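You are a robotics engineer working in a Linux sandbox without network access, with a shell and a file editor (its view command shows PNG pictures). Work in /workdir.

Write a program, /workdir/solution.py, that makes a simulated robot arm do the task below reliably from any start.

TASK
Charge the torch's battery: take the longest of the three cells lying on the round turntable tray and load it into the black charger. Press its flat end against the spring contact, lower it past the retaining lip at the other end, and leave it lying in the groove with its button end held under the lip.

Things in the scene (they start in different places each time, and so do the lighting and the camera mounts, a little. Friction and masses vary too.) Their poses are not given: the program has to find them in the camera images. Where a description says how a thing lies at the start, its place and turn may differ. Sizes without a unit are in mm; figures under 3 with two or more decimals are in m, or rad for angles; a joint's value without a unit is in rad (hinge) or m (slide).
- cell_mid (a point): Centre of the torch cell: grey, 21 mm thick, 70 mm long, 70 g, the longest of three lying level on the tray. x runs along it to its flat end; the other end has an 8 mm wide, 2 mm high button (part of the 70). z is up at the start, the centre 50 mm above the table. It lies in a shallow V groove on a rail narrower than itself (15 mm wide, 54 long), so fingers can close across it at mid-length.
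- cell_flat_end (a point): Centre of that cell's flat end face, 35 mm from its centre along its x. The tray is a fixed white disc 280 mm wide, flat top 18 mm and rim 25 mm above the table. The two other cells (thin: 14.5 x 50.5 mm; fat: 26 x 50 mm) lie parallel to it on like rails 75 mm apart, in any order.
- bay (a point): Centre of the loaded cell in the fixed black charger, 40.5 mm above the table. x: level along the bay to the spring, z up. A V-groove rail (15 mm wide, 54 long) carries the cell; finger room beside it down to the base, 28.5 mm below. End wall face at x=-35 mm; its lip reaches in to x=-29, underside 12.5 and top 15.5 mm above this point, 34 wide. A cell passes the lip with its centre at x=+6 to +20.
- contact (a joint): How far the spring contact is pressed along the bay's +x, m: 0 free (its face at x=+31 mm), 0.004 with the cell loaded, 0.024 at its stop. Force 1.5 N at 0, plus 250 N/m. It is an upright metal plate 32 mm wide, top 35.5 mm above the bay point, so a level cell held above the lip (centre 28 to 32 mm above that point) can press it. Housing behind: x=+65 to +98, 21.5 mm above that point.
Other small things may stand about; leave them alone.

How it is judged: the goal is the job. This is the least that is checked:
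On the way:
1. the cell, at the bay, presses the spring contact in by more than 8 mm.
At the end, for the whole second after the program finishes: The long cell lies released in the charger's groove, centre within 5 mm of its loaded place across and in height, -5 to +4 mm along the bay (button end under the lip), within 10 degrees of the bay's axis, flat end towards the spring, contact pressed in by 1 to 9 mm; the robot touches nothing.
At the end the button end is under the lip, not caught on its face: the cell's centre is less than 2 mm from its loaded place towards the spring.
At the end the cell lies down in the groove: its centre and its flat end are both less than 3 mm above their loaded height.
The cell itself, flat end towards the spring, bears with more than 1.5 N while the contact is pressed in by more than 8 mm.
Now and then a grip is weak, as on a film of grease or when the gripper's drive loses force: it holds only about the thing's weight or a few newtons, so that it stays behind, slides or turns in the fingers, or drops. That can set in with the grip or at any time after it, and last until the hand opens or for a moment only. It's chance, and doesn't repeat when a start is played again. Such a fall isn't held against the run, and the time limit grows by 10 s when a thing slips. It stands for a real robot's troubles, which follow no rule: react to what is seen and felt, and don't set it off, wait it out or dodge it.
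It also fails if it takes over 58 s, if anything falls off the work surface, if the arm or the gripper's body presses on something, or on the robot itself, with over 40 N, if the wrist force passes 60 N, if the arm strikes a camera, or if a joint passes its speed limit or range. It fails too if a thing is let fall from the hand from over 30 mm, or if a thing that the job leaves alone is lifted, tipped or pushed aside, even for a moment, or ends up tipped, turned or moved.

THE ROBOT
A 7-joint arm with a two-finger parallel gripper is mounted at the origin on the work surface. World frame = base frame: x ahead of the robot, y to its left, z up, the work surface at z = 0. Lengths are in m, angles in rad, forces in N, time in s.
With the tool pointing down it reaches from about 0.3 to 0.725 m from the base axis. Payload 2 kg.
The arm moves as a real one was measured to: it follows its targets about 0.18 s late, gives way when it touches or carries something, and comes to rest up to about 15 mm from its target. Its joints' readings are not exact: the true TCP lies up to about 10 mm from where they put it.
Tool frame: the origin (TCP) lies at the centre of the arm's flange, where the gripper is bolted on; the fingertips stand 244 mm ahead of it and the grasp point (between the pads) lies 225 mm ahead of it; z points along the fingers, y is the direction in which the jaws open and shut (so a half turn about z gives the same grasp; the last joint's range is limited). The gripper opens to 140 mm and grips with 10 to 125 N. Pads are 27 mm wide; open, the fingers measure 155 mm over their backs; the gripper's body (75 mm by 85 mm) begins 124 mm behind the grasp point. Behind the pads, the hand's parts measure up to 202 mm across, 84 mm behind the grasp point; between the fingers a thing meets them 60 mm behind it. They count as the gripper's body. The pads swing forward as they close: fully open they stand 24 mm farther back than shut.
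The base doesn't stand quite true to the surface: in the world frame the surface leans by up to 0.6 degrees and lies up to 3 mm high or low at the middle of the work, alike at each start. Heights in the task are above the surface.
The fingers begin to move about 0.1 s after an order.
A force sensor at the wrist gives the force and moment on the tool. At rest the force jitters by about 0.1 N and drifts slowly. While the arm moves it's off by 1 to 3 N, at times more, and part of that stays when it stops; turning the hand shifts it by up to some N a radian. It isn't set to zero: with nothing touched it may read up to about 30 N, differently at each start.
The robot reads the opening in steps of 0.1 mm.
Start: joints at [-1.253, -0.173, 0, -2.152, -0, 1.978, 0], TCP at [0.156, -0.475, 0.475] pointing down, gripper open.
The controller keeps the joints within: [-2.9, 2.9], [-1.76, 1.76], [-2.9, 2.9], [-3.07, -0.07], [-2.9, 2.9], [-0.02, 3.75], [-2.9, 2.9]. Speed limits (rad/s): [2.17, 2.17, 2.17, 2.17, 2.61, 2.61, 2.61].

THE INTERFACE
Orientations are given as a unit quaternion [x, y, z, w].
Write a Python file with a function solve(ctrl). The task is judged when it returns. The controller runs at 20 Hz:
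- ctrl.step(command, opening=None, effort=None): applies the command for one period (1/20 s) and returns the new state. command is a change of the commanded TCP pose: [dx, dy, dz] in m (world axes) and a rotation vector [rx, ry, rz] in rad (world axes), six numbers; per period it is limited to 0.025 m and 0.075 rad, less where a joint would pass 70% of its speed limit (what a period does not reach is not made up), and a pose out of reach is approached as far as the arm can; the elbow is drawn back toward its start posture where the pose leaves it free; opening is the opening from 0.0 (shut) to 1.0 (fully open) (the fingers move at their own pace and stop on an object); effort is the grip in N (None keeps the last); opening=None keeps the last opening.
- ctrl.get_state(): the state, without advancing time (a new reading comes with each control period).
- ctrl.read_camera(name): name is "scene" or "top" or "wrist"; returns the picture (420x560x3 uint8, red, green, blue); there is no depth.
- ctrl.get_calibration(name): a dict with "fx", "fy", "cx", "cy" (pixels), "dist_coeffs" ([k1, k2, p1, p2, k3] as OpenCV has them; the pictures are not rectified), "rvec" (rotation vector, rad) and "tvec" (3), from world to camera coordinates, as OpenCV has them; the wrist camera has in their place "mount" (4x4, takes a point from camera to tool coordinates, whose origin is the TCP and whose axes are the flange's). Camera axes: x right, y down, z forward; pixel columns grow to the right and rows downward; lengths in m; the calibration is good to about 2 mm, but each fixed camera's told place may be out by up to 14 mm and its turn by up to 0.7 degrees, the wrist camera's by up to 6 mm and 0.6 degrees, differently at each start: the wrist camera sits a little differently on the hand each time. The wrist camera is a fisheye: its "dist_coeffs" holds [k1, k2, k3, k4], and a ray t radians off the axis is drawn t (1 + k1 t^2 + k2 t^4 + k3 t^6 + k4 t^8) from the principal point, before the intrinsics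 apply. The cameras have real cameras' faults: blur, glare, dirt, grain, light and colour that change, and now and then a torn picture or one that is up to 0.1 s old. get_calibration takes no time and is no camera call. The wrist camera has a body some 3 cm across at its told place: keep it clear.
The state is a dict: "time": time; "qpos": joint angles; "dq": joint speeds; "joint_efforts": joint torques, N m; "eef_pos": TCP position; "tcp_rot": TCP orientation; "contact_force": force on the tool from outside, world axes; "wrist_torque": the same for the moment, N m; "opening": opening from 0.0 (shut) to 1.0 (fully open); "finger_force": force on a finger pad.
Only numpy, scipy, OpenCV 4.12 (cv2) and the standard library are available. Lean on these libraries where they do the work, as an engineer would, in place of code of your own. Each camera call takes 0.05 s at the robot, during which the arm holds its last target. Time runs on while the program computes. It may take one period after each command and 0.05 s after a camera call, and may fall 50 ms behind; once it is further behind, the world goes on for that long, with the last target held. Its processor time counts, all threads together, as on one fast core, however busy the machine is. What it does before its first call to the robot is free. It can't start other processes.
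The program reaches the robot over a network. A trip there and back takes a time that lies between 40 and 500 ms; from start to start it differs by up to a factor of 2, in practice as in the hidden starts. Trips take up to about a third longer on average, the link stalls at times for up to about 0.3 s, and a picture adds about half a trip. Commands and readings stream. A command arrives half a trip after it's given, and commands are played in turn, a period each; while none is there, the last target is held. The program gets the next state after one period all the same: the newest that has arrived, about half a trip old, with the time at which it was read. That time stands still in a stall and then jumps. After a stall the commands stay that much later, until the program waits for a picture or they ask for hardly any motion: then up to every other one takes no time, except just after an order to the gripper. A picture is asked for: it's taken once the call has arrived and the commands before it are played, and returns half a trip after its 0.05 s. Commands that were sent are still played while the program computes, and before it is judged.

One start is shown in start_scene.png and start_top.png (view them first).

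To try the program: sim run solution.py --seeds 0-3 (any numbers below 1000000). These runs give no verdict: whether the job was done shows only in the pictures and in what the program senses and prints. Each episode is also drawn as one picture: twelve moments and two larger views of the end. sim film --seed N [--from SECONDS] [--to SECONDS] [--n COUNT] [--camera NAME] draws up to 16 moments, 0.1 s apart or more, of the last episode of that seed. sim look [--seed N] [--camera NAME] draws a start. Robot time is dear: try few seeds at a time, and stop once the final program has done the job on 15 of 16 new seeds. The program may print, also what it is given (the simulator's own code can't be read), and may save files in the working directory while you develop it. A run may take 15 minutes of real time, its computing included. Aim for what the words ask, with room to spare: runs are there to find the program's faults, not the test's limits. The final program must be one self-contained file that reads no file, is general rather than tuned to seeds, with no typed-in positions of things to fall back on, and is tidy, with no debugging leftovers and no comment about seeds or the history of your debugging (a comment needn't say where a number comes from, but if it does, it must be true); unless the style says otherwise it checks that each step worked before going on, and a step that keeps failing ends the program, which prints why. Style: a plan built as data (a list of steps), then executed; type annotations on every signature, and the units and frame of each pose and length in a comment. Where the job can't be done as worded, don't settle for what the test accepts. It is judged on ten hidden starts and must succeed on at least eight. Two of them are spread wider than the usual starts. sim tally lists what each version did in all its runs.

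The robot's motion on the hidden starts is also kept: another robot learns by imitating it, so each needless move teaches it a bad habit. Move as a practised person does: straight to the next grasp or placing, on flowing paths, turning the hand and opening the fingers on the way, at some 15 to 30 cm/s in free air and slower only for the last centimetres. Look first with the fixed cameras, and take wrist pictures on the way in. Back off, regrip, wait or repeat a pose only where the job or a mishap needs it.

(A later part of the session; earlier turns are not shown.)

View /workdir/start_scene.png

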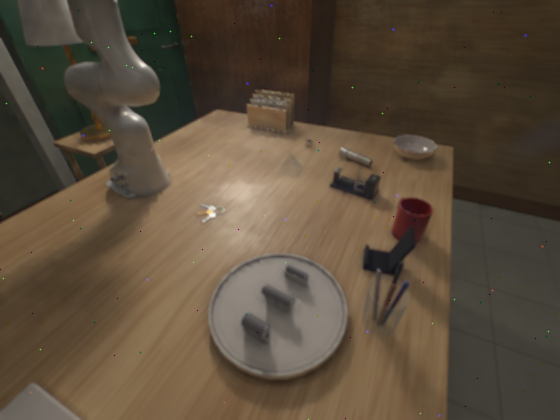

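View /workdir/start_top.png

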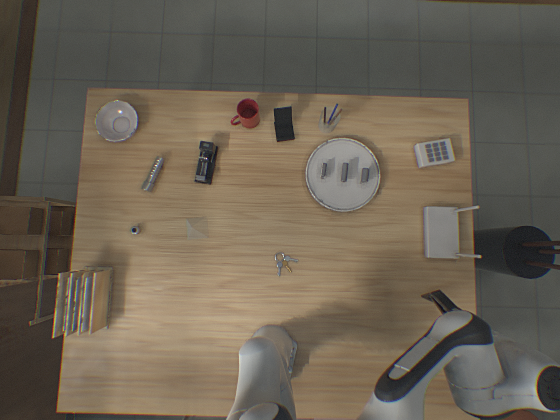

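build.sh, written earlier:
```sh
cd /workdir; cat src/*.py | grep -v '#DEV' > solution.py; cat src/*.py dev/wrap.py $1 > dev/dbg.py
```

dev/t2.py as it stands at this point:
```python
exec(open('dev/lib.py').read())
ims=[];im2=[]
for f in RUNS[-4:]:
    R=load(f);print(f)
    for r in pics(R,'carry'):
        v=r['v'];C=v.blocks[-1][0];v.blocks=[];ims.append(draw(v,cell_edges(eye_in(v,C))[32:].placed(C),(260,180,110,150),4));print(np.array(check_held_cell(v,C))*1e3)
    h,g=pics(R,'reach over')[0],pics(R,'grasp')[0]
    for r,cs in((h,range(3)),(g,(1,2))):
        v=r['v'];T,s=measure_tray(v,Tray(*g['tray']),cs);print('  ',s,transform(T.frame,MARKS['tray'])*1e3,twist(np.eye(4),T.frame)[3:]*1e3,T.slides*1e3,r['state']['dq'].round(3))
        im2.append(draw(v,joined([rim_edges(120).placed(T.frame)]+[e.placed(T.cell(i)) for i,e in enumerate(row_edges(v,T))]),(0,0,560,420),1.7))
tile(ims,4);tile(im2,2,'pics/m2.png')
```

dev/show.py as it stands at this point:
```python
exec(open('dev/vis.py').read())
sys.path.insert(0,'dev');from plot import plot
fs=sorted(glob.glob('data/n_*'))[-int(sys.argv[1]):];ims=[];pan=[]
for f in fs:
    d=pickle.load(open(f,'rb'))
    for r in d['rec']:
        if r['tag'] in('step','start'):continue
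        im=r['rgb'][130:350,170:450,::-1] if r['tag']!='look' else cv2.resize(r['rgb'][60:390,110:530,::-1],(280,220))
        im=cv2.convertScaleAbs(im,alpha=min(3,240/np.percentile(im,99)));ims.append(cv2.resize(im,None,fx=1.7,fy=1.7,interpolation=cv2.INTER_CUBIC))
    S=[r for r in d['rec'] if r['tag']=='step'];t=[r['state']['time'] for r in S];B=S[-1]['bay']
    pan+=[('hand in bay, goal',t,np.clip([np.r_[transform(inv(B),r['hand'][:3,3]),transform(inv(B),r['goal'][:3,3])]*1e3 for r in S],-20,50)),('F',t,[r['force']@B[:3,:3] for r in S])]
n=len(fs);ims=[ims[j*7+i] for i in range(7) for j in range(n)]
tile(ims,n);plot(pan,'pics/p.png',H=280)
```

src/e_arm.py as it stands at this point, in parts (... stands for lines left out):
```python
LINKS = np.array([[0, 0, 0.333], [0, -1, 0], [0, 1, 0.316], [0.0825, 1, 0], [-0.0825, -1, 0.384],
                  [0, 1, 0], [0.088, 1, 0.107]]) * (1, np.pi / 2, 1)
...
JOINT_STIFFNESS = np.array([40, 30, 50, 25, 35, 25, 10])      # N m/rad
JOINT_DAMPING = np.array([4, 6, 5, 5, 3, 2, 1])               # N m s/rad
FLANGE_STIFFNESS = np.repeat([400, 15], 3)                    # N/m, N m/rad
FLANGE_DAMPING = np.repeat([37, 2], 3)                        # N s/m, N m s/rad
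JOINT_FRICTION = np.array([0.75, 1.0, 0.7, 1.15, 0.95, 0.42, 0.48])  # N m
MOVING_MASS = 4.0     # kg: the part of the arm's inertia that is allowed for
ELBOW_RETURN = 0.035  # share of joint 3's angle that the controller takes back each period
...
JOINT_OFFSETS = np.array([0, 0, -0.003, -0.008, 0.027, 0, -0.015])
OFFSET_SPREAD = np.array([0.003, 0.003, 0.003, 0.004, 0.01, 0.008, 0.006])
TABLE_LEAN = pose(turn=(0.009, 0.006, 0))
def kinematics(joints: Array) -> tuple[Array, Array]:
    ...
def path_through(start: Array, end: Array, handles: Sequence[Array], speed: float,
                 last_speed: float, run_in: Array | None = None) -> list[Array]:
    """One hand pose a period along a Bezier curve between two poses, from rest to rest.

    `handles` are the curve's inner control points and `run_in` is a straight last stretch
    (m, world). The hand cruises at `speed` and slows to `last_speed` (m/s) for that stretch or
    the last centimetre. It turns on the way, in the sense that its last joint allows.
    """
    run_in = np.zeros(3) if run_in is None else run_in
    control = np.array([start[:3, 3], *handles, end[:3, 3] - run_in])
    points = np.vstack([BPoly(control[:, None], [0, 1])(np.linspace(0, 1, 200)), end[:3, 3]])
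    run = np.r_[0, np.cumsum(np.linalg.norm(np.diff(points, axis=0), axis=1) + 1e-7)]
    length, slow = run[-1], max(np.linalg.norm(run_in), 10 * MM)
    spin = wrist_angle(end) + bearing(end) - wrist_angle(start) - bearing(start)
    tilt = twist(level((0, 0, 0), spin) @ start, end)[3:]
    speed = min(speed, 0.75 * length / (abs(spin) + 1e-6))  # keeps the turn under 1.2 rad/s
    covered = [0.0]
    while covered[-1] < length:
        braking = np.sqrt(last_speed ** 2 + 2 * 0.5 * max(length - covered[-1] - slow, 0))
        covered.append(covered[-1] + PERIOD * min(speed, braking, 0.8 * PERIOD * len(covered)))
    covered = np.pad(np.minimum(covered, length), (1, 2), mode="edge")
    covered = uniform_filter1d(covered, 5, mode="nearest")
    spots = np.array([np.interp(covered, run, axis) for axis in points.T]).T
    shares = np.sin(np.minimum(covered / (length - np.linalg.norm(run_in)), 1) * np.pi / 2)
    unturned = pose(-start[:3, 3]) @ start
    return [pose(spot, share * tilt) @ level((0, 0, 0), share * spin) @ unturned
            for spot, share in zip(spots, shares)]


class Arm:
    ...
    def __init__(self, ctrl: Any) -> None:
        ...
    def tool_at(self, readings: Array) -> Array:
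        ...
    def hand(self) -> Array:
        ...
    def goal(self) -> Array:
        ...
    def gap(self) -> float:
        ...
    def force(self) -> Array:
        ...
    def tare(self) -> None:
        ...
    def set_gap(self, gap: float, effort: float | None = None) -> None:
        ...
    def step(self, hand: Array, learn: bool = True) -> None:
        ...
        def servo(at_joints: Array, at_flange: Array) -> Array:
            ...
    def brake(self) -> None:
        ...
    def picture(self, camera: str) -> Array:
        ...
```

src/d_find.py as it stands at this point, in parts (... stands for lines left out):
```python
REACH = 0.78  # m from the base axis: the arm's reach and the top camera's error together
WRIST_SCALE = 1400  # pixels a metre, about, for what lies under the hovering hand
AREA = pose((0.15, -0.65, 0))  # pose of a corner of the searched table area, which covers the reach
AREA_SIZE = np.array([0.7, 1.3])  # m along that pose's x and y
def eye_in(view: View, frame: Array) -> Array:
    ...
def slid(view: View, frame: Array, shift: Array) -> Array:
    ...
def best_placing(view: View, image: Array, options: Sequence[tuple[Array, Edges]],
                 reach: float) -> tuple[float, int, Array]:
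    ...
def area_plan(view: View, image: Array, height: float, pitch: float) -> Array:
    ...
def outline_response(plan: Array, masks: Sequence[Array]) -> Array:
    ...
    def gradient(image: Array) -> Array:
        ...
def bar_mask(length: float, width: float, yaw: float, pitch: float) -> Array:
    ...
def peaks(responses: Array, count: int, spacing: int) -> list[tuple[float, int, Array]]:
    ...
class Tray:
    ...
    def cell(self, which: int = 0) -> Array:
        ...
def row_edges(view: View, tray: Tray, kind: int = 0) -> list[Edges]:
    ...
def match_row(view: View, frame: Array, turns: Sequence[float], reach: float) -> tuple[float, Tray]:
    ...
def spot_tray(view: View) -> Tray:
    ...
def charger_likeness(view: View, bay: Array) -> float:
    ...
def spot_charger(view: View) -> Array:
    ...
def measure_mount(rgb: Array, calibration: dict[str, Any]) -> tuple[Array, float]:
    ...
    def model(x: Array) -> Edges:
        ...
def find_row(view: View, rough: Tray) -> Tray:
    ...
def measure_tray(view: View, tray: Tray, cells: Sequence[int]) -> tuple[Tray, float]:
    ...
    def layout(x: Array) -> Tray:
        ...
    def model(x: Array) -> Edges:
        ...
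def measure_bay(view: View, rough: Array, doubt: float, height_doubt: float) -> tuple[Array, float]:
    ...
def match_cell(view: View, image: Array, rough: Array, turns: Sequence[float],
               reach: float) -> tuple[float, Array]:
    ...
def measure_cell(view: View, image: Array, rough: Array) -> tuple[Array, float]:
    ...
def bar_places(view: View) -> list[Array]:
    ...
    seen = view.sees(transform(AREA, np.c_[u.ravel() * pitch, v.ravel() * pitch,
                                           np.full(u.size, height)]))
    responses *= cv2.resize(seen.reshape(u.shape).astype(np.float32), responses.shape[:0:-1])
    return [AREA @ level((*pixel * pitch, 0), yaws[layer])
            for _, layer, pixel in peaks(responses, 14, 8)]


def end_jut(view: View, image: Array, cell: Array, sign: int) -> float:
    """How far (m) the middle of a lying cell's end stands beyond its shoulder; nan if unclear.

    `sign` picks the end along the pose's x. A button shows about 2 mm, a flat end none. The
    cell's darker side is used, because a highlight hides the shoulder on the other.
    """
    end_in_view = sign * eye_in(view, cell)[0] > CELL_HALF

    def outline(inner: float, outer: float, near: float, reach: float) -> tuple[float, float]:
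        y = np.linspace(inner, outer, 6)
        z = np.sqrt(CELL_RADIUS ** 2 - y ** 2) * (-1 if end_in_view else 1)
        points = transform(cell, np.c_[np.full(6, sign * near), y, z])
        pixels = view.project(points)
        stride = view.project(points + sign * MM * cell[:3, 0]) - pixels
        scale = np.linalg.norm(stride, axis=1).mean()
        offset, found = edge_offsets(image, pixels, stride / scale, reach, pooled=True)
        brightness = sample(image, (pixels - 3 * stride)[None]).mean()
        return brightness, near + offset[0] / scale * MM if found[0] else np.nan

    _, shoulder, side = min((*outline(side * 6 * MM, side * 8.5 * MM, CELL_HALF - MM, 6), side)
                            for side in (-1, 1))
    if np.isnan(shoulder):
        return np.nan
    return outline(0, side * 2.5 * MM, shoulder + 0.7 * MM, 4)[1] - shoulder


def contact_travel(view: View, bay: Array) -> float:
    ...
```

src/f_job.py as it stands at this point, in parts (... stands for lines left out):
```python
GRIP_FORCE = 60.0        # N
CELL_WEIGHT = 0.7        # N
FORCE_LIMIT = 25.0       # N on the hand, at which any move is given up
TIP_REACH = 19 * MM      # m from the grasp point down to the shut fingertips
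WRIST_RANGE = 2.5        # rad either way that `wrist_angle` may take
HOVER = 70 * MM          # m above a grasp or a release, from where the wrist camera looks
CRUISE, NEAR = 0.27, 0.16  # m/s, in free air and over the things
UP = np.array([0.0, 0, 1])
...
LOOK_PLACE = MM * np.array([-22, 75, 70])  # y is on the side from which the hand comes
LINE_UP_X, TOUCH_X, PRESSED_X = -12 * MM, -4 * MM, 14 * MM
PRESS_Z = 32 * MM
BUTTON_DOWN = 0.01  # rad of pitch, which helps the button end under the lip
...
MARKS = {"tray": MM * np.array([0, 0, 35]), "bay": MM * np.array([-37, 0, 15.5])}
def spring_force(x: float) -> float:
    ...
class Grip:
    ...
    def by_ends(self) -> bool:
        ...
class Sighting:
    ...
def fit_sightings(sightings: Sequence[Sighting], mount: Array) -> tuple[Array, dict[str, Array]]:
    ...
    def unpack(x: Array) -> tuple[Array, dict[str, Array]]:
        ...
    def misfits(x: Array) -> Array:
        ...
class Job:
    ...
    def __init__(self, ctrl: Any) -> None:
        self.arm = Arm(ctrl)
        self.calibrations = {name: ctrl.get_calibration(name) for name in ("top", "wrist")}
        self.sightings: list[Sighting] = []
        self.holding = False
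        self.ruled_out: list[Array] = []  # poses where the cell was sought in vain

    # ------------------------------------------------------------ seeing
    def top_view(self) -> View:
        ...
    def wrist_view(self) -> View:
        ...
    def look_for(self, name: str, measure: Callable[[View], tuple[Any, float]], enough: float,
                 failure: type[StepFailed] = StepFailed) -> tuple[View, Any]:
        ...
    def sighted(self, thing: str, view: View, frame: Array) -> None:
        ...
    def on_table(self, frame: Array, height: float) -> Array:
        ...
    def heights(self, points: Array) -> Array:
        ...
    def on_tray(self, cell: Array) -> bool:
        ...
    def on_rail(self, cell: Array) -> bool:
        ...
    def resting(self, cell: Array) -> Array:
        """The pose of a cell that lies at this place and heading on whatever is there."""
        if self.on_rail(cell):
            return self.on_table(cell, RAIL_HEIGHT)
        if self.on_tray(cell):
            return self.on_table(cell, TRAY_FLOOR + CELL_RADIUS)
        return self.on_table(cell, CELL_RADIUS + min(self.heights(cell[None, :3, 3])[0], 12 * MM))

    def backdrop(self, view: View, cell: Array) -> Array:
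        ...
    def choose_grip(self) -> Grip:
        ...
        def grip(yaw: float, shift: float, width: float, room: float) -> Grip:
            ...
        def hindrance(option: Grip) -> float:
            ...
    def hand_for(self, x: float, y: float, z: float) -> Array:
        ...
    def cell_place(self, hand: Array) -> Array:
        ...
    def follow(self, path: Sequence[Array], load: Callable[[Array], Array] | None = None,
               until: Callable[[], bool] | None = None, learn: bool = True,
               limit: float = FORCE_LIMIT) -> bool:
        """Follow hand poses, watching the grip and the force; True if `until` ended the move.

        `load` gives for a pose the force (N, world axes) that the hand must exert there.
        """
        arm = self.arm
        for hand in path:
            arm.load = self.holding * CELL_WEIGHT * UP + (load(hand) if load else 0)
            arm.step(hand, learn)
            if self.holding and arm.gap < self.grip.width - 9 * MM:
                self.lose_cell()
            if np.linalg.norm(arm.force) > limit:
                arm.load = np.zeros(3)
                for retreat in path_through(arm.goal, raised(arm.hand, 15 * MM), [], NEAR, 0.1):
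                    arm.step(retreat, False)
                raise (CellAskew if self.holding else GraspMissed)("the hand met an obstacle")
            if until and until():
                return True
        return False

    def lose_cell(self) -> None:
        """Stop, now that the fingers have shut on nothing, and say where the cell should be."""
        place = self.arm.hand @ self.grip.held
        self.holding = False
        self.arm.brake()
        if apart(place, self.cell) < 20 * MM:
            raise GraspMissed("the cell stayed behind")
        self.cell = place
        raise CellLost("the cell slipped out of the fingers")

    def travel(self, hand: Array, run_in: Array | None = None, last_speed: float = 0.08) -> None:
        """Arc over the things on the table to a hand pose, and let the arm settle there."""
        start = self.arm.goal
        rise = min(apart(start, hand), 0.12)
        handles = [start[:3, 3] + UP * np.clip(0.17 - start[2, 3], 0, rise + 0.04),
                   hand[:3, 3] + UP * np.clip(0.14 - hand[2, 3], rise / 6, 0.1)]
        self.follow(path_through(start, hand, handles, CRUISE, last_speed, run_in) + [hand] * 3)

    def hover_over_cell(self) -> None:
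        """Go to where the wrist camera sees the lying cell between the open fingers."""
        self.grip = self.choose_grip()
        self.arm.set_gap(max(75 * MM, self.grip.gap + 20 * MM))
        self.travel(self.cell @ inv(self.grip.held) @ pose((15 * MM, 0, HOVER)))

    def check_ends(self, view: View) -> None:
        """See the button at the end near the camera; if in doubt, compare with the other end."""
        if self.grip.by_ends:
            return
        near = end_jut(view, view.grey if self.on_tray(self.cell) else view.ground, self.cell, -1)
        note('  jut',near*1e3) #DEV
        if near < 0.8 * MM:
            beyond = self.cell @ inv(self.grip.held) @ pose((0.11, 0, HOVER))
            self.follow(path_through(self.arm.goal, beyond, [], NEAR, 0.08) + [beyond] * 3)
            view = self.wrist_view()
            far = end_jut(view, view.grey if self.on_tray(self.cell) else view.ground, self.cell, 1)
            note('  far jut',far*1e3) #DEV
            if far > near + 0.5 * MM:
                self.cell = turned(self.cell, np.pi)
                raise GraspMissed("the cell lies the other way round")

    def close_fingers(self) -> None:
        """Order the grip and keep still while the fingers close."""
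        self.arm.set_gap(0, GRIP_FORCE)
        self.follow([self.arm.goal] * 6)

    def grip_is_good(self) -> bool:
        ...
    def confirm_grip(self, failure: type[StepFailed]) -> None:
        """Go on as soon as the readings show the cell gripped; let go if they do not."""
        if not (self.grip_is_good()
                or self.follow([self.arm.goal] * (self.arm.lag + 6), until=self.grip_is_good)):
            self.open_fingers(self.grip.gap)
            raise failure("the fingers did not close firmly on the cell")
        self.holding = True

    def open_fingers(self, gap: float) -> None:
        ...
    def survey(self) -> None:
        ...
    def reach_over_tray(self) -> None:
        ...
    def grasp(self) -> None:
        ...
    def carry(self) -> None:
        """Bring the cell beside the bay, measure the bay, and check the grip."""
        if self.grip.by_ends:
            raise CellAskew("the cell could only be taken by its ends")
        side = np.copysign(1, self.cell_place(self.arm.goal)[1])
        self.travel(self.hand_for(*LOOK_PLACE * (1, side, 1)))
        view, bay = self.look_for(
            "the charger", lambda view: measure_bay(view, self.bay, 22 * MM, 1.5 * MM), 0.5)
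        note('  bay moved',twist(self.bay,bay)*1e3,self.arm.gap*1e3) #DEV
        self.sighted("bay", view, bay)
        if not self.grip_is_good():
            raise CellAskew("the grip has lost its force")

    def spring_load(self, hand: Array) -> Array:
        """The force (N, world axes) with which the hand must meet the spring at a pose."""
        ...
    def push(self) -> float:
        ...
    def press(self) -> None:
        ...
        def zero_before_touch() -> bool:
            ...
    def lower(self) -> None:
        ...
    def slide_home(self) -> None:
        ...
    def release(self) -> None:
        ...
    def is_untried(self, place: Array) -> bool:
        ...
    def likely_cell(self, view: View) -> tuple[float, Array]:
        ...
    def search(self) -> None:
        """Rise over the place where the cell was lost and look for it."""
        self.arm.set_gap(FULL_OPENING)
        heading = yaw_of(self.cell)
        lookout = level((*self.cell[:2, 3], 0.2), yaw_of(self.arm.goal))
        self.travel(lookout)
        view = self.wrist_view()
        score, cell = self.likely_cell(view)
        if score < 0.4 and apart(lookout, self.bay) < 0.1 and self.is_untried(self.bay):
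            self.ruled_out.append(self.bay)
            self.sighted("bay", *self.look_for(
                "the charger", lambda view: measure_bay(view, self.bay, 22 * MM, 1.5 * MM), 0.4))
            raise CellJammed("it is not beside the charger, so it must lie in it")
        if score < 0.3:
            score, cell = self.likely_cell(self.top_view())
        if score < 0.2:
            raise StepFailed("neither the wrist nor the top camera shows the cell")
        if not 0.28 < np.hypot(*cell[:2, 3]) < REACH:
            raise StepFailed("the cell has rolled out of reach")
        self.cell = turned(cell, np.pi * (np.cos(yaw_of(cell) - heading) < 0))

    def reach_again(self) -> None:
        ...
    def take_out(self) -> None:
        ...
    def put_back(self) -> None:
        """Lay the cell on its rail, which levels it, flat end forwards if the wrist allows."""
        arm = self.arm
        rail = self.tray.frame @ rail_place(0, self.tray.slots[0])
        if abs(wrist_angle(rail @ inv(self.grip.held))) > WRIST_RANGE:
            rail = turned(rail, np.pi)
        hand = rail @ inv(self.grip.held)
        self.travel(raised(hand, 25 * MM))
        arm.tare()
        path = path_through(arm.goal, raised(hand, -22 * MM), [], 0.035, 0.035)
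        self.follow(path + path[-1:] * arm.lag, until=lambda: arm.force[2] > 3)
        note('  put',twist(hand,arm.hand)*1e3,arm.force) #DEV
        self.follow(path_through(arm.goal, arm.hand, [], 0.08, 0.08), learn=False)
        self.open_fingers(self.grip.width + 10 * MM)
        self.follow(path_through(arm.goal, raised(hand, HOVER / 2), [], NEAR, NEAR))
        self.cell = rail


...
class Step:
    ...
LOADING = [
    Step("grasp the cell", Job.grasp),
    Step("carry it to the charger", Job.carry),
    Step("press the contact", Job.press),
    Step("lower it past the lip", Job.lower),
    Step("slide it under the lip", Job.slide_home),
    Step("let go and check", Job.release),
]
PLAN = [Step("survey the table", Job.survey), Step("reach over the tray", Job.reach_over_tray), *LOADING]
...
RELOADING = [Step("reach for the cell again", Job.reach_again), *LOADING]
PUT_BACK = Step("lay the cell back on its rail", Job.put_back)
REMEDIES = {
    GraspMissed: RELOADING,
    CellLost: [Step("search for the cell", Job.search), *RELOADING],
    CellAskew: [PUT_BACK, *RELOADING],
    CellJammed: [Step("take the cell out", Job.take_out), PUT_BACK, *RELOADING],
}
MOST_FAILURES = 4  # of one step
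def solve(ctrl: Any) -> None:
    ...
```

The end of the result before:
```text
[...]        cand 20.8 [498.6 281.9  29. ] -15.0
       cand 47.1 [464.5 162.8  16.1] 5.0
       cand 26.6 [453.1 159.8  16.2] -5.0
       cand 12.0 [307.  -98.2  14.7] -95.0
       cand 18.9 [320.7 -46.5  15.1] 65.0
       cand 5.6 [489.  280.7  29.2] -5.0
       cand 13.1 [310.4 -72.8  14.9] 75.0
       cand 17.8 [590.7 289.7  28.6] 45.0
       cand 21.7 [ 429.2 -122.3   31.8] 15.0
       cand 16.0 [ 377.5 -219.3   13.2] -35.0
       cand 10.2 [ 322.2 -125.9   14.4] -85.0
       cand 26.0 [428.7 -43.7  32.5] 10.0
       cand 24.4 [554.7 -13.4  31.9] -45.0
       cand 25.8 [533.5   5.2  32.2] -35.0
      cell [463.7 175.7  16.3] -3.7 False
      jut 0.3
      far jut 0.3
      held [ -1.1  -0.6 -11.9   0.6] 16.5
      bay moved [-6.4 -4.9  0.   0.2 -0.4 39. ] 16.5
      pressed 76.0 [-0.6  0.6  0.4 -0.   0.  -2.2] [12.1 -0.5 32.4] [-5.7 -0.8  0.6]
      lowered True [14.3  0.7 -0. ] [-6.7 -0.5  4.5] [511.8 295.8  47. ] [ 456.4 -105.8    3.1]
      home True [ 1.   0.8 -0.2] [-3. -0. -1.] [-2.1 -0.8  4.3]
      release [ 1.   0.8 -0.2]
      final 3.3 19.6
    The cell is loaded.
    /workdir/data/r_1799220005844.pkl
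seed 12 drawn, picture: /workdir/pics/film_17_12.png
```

```bash
cd /workdir; cat > dev/t5.py <<'E'
exec(open('dev/lib.py').read())
ims=[];pan=[]
for f in RUNS[-int(sys.argv[1]):]:
    R=load(f)
    for r in R:
        if r['tag']!='step' and (r['step'][:6] in('search','reach ') ):
            im=cv2.convertScaleAbs(r['rgb'][...,::-1],alpha=min(3,240/np.percentile(r['rgb'],99)));cv2.putText(im,r['step'],(5,20),0,.6,(0,0,255),2);ims.append(im)
    S=[r for r in R if r['tag']=='step'];t=[r['state']['time'] for r in S];X=np.array([r['hand'][:3,3] for r in S])
    pan+=[('gap, finger force, z',t,[(min(r['state']['opening']*140,70),r['state']['finger_force'],min(r['hand'][2,3]*1e3,130)) for r in S]),('force',t,[r['force'] for r in S]),('speed',t,np.linalg.norm(np.gradient(X,axis=0),axis=1)/np.maximum(np.gradient(t),.05))]
tile(ims,4);plot(pan,'pics/p.png',H=220)
E
python3 dev/t5.py 2
```

View /workdir/pics/m.png

View /workdir/pics/p.png

View /workdir/pics/film_16_10.png

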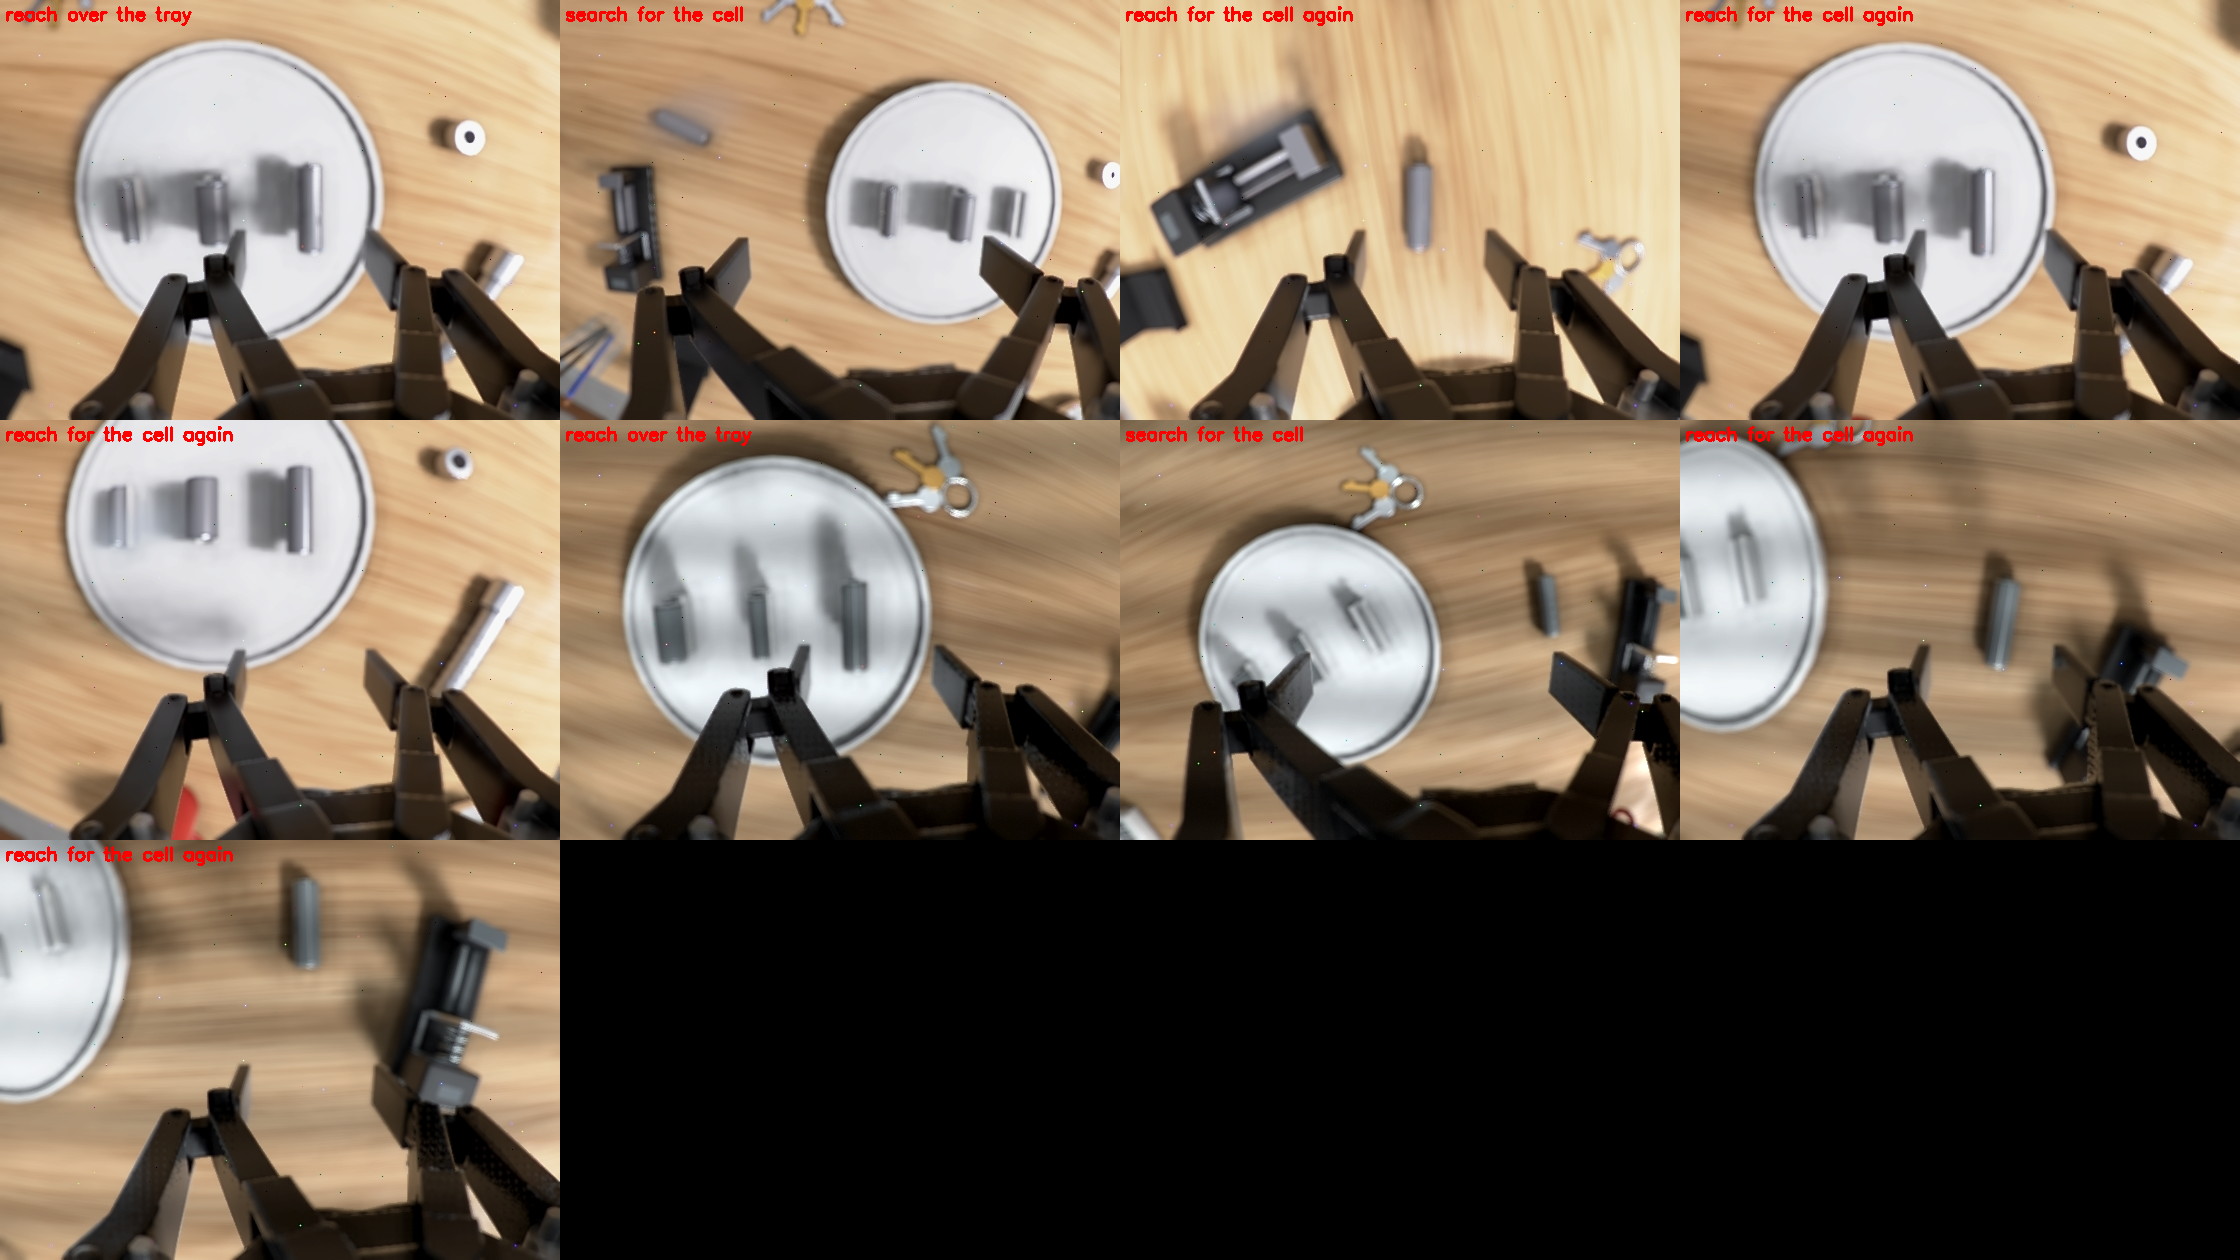

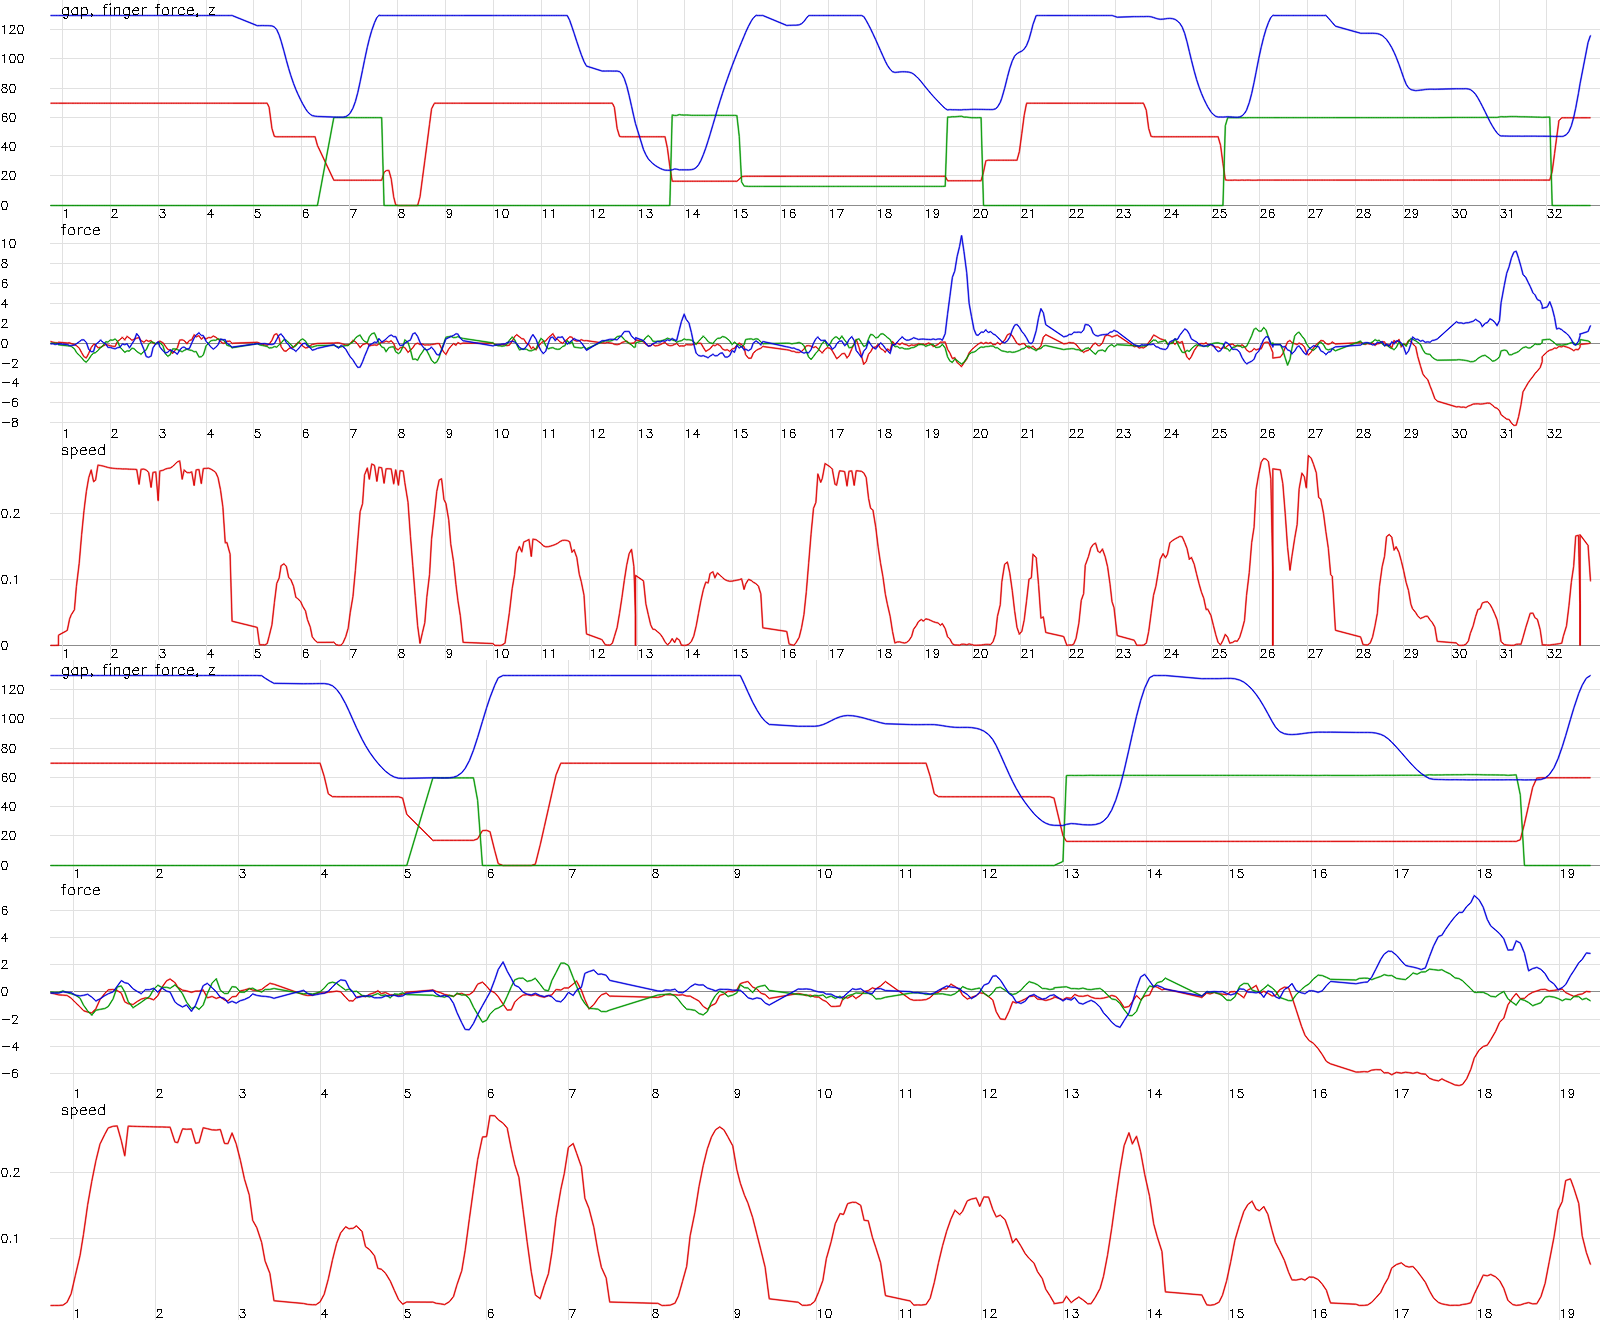

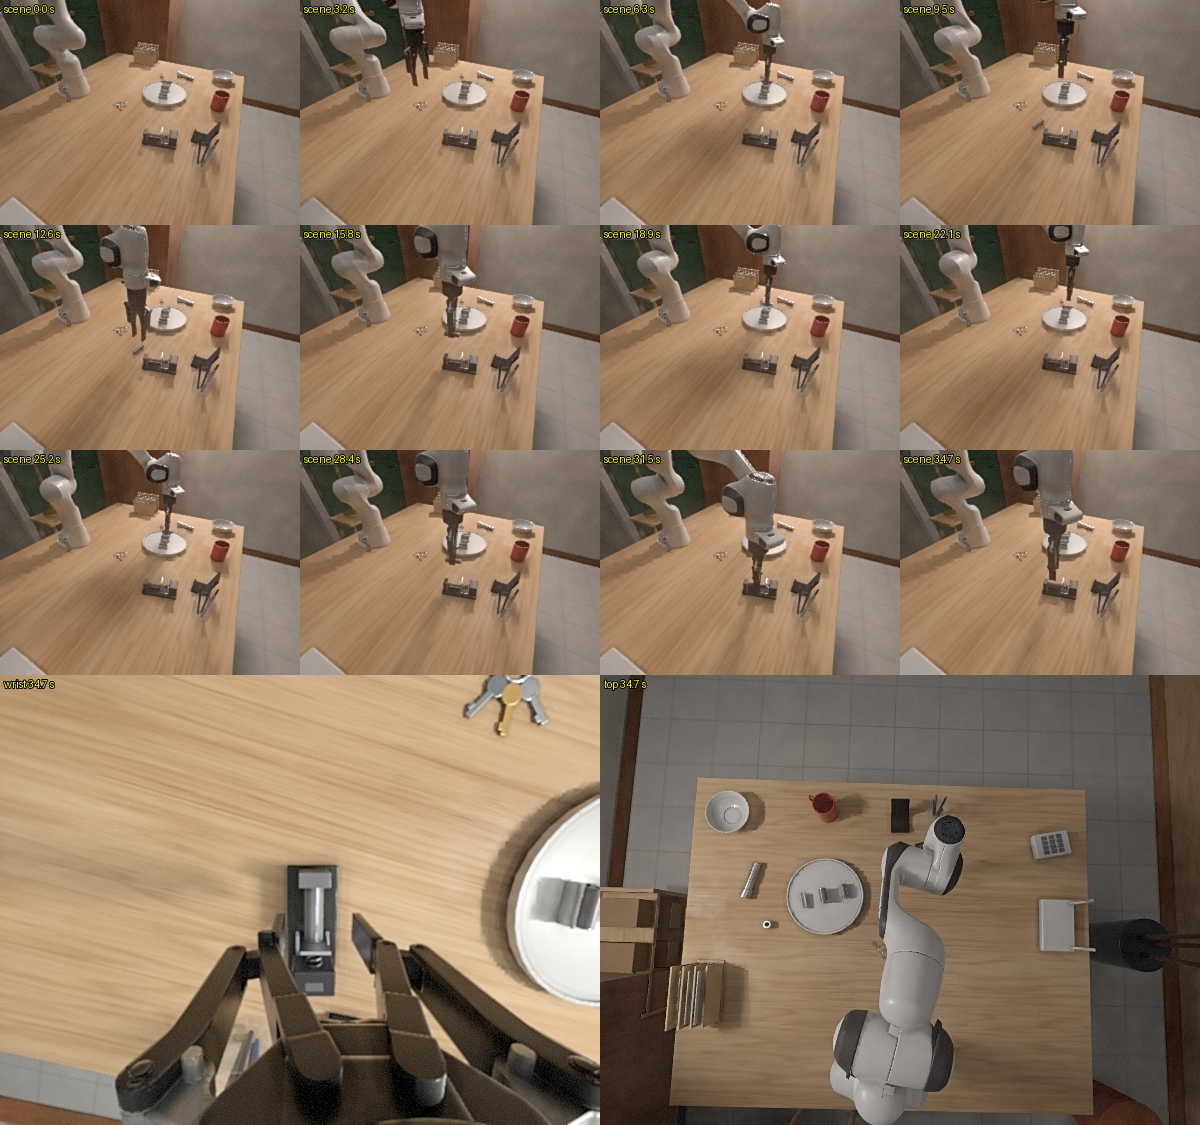

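```bash
cd /workdir; cat > dev/t6.py <<'E'
exec(open('dev/lib.py').read())
ims=[]
for f in RUNS[-int(sys.argv[1]):]:
    R=load(f);W=[r for r in R if r['tag']=='wrist']
    for i,r in enumerate(W):
        if r['step'][:5] not in('reach','carry'): continue
        v=r['v'];C=v.blocks[-1][0] if r['step'][0]=='c' else W[i+1]['cell']
        if r['step'].startswith('reach for'): C=measure_cell(v,v.grey if apart(C,r['tray'][0])<.14 else v.ground,r['cell'])[0]
        P=C@pose((-.045,-.02,0))@pose((0,0,0),np.array([1,1,0])*np.pi/2**.5)
        im=v.plan(r['rgb'],P,.0002,(200,450))[...,::-1];im=cv2.convertScaleAbs(im,alpha=min(3,240/np.percentile(im,99)))
        cv2.putText(im,r['step'][:9]+' %d'%(eye_in(v,C)[0]*1e3),(0,12),0,.45,(0,0,255))
        for k,g in enumerate((v.grey,v.ground)): cv2.putText(im,'%.1f %.1f'%(end_jut(v,g,C,-1)*1e3,end_jut(v,g,C,1)*1e3),(50,220+20*k),0,.55,(0,255,255),2)
        ims.append(im)
tile(ims,8)
E
python3 dev/t6.py 2
```

View /workdir/pics/m.png

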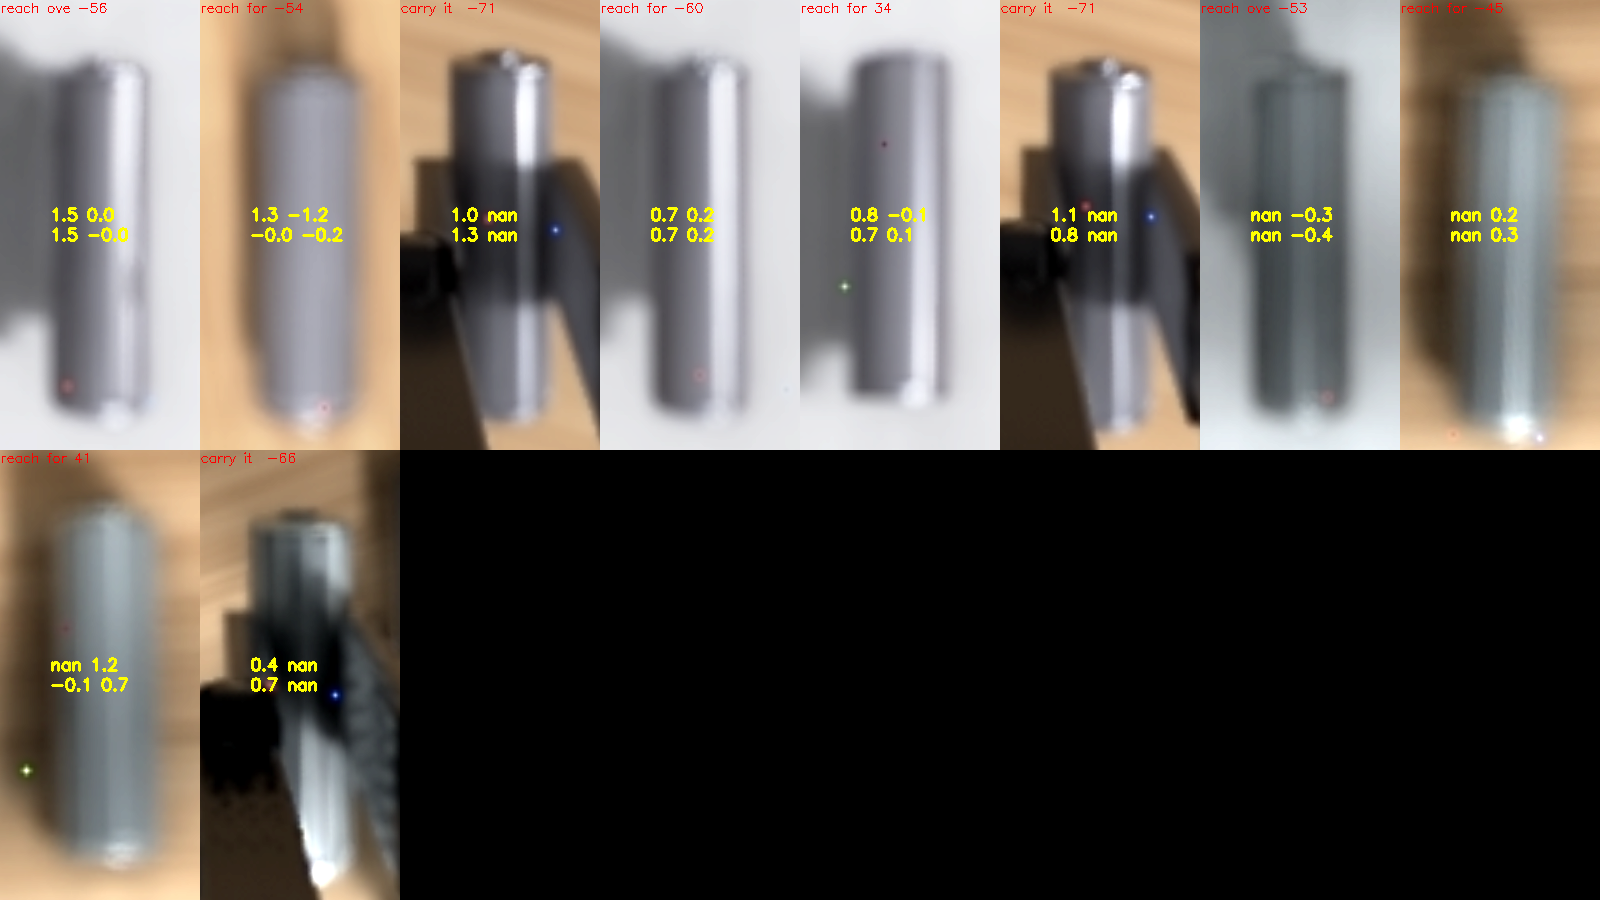

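```bash
cd /workdir; python3 - <<'E'
s=open('src/e_arm.py').read()
s=s.replace("""    shares = np.sin(np.minimum(covered / (length - np.linalg.norm(run_in)), 1) * np.pi / 2)
""","""    progress = np.minimum(covered / (length - np.linalg.norm(run_in)), 1)
    shares = progress ** 2 * (3 - 2 * progress)
""")
open('src/e_arm.py','w').write(s)
s=open('src/d_find.py').read()
s=s.replace("def end_jut(view: View, image: Array, cell","def end_jut(view: View, cell").replace("edge_offsets(image, pixels, stride / scale","edge_offsets(view.grey, pixels, stride / scale").replace("sample(image, (pixels - 3 * stride)","sample(view.grey, (pixels - 3 * stride)").replace("of a lying cell's end stands beyond its shoulder; nan if unclear.","of an end of the cell on its rail juts out; nan if unclear.")
open('src/d_find.py','w').write(s)
s=open('src/f_job.py').read()
i=s.index("        if self.grip.by_ends:\n            return");j=s.index("    def close_fingers")
s=s[:i]+'''        if self.grip.by_ends or not self.on_rail(self.cell):
            return
        near = end_jut(view, self.cell, -1)
        note('  jut',near*1e3) #DEV
        in_doubt, self.spun = near < 0.8 * MM or (self.spun and np.isnan(near)), False
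        if in_doubt:
            beyond = self.hover_pose(0.11)
            self.follow(path_through(self.arm.goal, beyond, [], NEAR, 0.08) + [beyond] * 3)
            far = end_jut(self.wrist_view(), self.cell, 1)
            note('  far jut',far*1e3) #DEV
            if far > np.fmax(near + 0.5 * MM, 1 * MM):
                self.cell = turned(self.cell, np.pi)
                raise GraspMissed("the cell lies the other way round")

'''+s[j:]
s=s.replace('''    def hover_over_cell(''','''    def hover_pose(self, ahead: float = 15 * MM) -> Array:
        """The hand's pose over the lying cell, `ahead` (m) of the grasp along the hand's x."""
        return self.cell @ inv(self.grip.held) @ pose((ahead, 0, HOVER))

    def hover_over_cell(''').replace("self.travel(self.cell @ inv(self.grip.held) @ pose((15 * MM, 0, HOVER)))","self.travel(self.hover_pose())")
s=s.replace("""        self.holding = False
        self.ruled_out""","""        self.holding = False
        self.firm_gap = 0.0  # m between the pads at full grip; it shrinks as the cell nears the tips
        self.spun = False    # whether the cell turned so far in a fall that its ends may be swapped
        self.ruled_out""")
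s=s.replace("""                self.lose_cell()
""","""                self.lose_cell()
            if arm.state["finger_force"] > 0.97 * GRIP_FORCE:
                self.firm_gap = max(self.firm_gap, arm.gap)
""").replace("""        self.holding = True
""","""        self.holding, self.firm_gap = True, 0.0
""").replace("""            raise CellAskew("the cell could only be taken by its ends")
""","""            raise CellAskew("the cell could only be taken by its ends")
        if self.spun:
            raise CellAskew("the cell's ends can only be told apart on its rail")
""").replace("""            raise CellAskew("the grip has lost its force")
""","""            raise CellAskew("the grip has lost its force")
        if self.arm.gap < self.firm_gap - 0.55 * MM:
            raise CellAskew("the cell has slid towards the fingertips")
""").replace("""        self.cell = turned(cell, np.pi * (np.cos(yaw_of(cell) - heading) < 0))
""","""        agreement = np.cos(yaw_of(cell) - heading)
        self.cell = turned(cell, np.pi * (agreement < 0))
        self.spun = self.spun or abs(agreement) < np.cos(np.radians(30))
""").replace("""        if self.on_rail(cell):
            return self.on_table(cell, RAIL_HEIGHT)
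""","""        if self.on_rail(cell):
            local = inv(self.tray.cell()) @ cell
            return self.tray.cell() @ level((local[0, 3], 0, 0), np.pi * (local[0, 0] < 0))
""").replace("""        self.follow(path_through(arm.goal, raised(hand, HOVER / 2), [], NEAR, NEAR))
        self.cell = rail
""","""        self.cell = rail
        self.follow(path_through(arm.goal, self.hover_pose(), [hand[:3, 3] + HOVER * UP], NEAR, 0.08))
""")
open('src/f_job.py','w').write(s)
E
cat > dev/weak.tpl <<'E'
FIRED=[];ON=[0,0]
class Weak:
    def __init__(s,c): s.c=c
    def __getattr__(s,n): return getattr(s.c,n)
    def fake(s,st):
        if ON[0] and 19<st['opening']*140<22 or ON[0] and 17.5<st['opening']*140<19:
            if len(REC)%10==0: print('   true',round(st['opening']*140,1),round(st['finger_force'],1))
            ON[1]=ON[1]+1 if st['finger_force']<.02 else 0
            st=dict(st,opening=17.3/140,finger_force=61.)
        return st
    def get_state(s): return s.fake(s.c.get_state())
    def step(s,c,o=None,e=None):
        if CUR[0].startswith('STEP') and len(REC)-CUR[1]>=KK and not FIRED: FIRED.append(len(REC));ON[0]=1;o=GAP/140;print('  >> weak')
        elif ON[0] and o is not None and o>25/140: ON[0]=0
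        elif ON[0] and (ON[1]>3 or len(REC)>FIRED[0]+DUR): ON[0]=0;o=0.;print('  >> firm')
        return s.fake(s.c.step(c,o,e))
_s2=solve
def solve(ctrl): _s2(Weak(ctrl))
E
cat > weak.sh <<'E'
cd /workdir; sed "s/STEP/$2/; s/KK/$3/; s/GAP/$4/; s/DUR/${5:-999}/" dev/weak.tpl > dev/inj.py; sh build.sh dev/inj.py; sim run dev/dbg.py --seeds $1 | grep -v -e printed -e ' run$' -e sighted -e 'look the'
E
sh weak.sh 14 press 2 20.75; sh weak.sh 15 lower 6 20.75
```

```text
seed 14: ran (56.48 s, 1.25 s of it while the program computed)
  peaks (forces smoothed over 0.04 s; joint_speed as a share of its limit): {'wrist_N': 11.14, 'joint_speed': 0.44}
      mount 100.0 6
      jut 1.5
      look tray again 65.5
      held [-1.6 -0.1 -5.2 -3.4] 17.4
      bay moved [ 7.1 -4.9  0.4 -0.   0.  -3.4] 17.4
      >> weak
       true 20.8 2.7
       true 20.8 2.7
      pressed 82.7 [ -0.4   2.7   0.2  -0.1   0.1 -14.3] [14.3 -1.3 31.6] [-5.2 -1.4  1.6]
       true 20.8 2.8
       true 20.8 2.8
       true 20.8 2.9
       true 20.8 3.0
      lowered False [17.   1.3 -3.5] [-4.8 -0.5  4.3] [453.8 245.7  45.1] [ 524.7 -297.5   -0.7]
    Could not lower it past the lip: the cell did not come down level in the groove.
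      put [ 1.6 -0.4  4.7 -0.8 -3.5  3.9] [-0.5  0.4  3.7]
      cell [ 515.2 -382.2   27.1] -7.0 False
      held [-0.4 -0.9 -8.9  3.7] 68.4
    Could not carry it to the charger: the cell could only be taken by its ends.
      put [  0.7  -0.5 -18.8  -1.1  -0.6  -1.5] [-1.2  0.6  3.5]
    Could not reach for the cell again: the wrist camera does not show the cell.
       cand 45.7 [ 509.4 -317.    27.7] -5.0
       cand -0.2 [ 536.7 -445.6    8.5] 5.0
       cand 3.0 [ 394.7 -371.6    9.9] -60.0
       cand 6.5 [ 386.8 -354.6   10.1] -65.0
       cand 4.0 [351.5 -37.9  13.1] -15.0
       cand -4.7 [ 498.  -443.     8.7] -15.0
       cand -4.2 [ 405.5 -387.2    9.6] -50.0
       cand -1.7 [ 445.6 -422.2    9.2] -30.0
       cand -4.3 [ 475.6 -437.2    8.9] -20.0
       cand 0.4 [ 548.3 -444.2    8.3] 10.0
       cand 4.0 [333.  -75.2  12.8] -60.0
       cand 27.8 [ 511.6 -389.2   27.1] -5.0
       cand 6.0 [ 385.2 -327.4   10.4] -85.0
       cand 20.5 [ 492.5 -165.    29.2] 15.0
      cell [ 512.1 -311.9   27.8] -14.3 False
      held [-8.4 -0.3 -6.7 -0.5] 68.3
    Could not carry it to the charger: the cell could only be taken by its ends.
      put [ 0.3 -0.1  3.2  0.2  2.7 -1.9] [0.1 0.8 3.4]
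      cell [ 515.5 -372.4   48.7] -7.1 True
      jut 1.2
      held [-0.2  0.6 -5.7  0.6] 17.4
      bay moved [ 0.4 -0.5  0.4  0.  -0.1  7. ] 17.4
      pressed 86.6 [-0.2  1.1  0.3 -0.   0.1 -6. ] [13.2 -1.6 31.1] [-6.1 -1.6  0.5]
      lowered True [14.1  1.  -2.4] [-7.3 -1.3  5.2] [452.4 245.4  44.4] [ 523.3 -296.5   -1.4]
      home True [ 1.3  0.9 -0.1] [-3. -0. -1.] [-2.8 -1.   4.4]
      release [ 1.3  0.9 -0.1]
      final 4.5 55.0
    The cell is loaded.
    /workdir/data/r_1799220222349.pkl
seed 14 drawn, picture: /workdir/pics/film_18_14.png
seed 15: ran (34.14 s, 0.68 s of it while the program computed)
  peaks (forces smoothed over 0.04 s; joint_speed as a share of its limit): {'wrist_N': 11.21, 'joint_speed': 0.33}
      mount 100.0 4
      jut -2.0
      far jut -0.1
      look tray again 84.6
      held [ 0.9  0.4 -4.  -1.5] 17.4
      bay moved [ -4.8   4.1   0.3  -0.1   0.2 -21.3] 17.4
      pressed 86.6 [ 0.3 -0.7 -0.3 -0.   0.  -4. ] [13.8  0.9 30.9] [-5.5  0.4  0.3]
      >> weak
       true 20.8 2.7
       true 20.8 3.0
      lowered True [20.9  0.3 -1.4] [-4.1  0.8  4.5] [ 518.9 -132.4   42.8] [566.5 175.9   4.8]
       true 20.8 3.0
       true 20.8 2.8
      home False [10.   0.2 -2.1] [-3.  0. -1.] [5.6 0.9 1.6]
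    Could not slide it under the lip: the button end caught on the lip.
      put [ 1.2 -0.3  3.3 -0.3 -1.6 -2.9] [-1.1 -1.5  4.2]
      cell [579.6 249.3  55.4] -8.5 True
      jut nan
      held [-0.7  0.2 -5.7  0.2] 17.2
      bay moved [ 0.6 -0.1  0.1  0.  -0.   3.2] 17.2
      pressed 83.9 [-0.  -0.2 -0.2  0.  -0.   0.3] [12.4  1.5 31.6] [-5.8  0.5 -0. ]
      lowered True [13.6  0.2  0.8] [-6.7  0.5  4.9] [ 518.9 -132.2   42.2] [566.2 175.9   4.8]
      home True [ 2.1  0.2 -0.2] [-3. -0. -1.] [-2.7  0.6  4.8]
      release [ 2.1  0.2 -0.2]
      final 3.8 32.7
    The cell is loaded.
    /workdir/data/r_1799220294566.pkl
seed 15 drawn, picture: /workdir/pics/film_19_15.png
```

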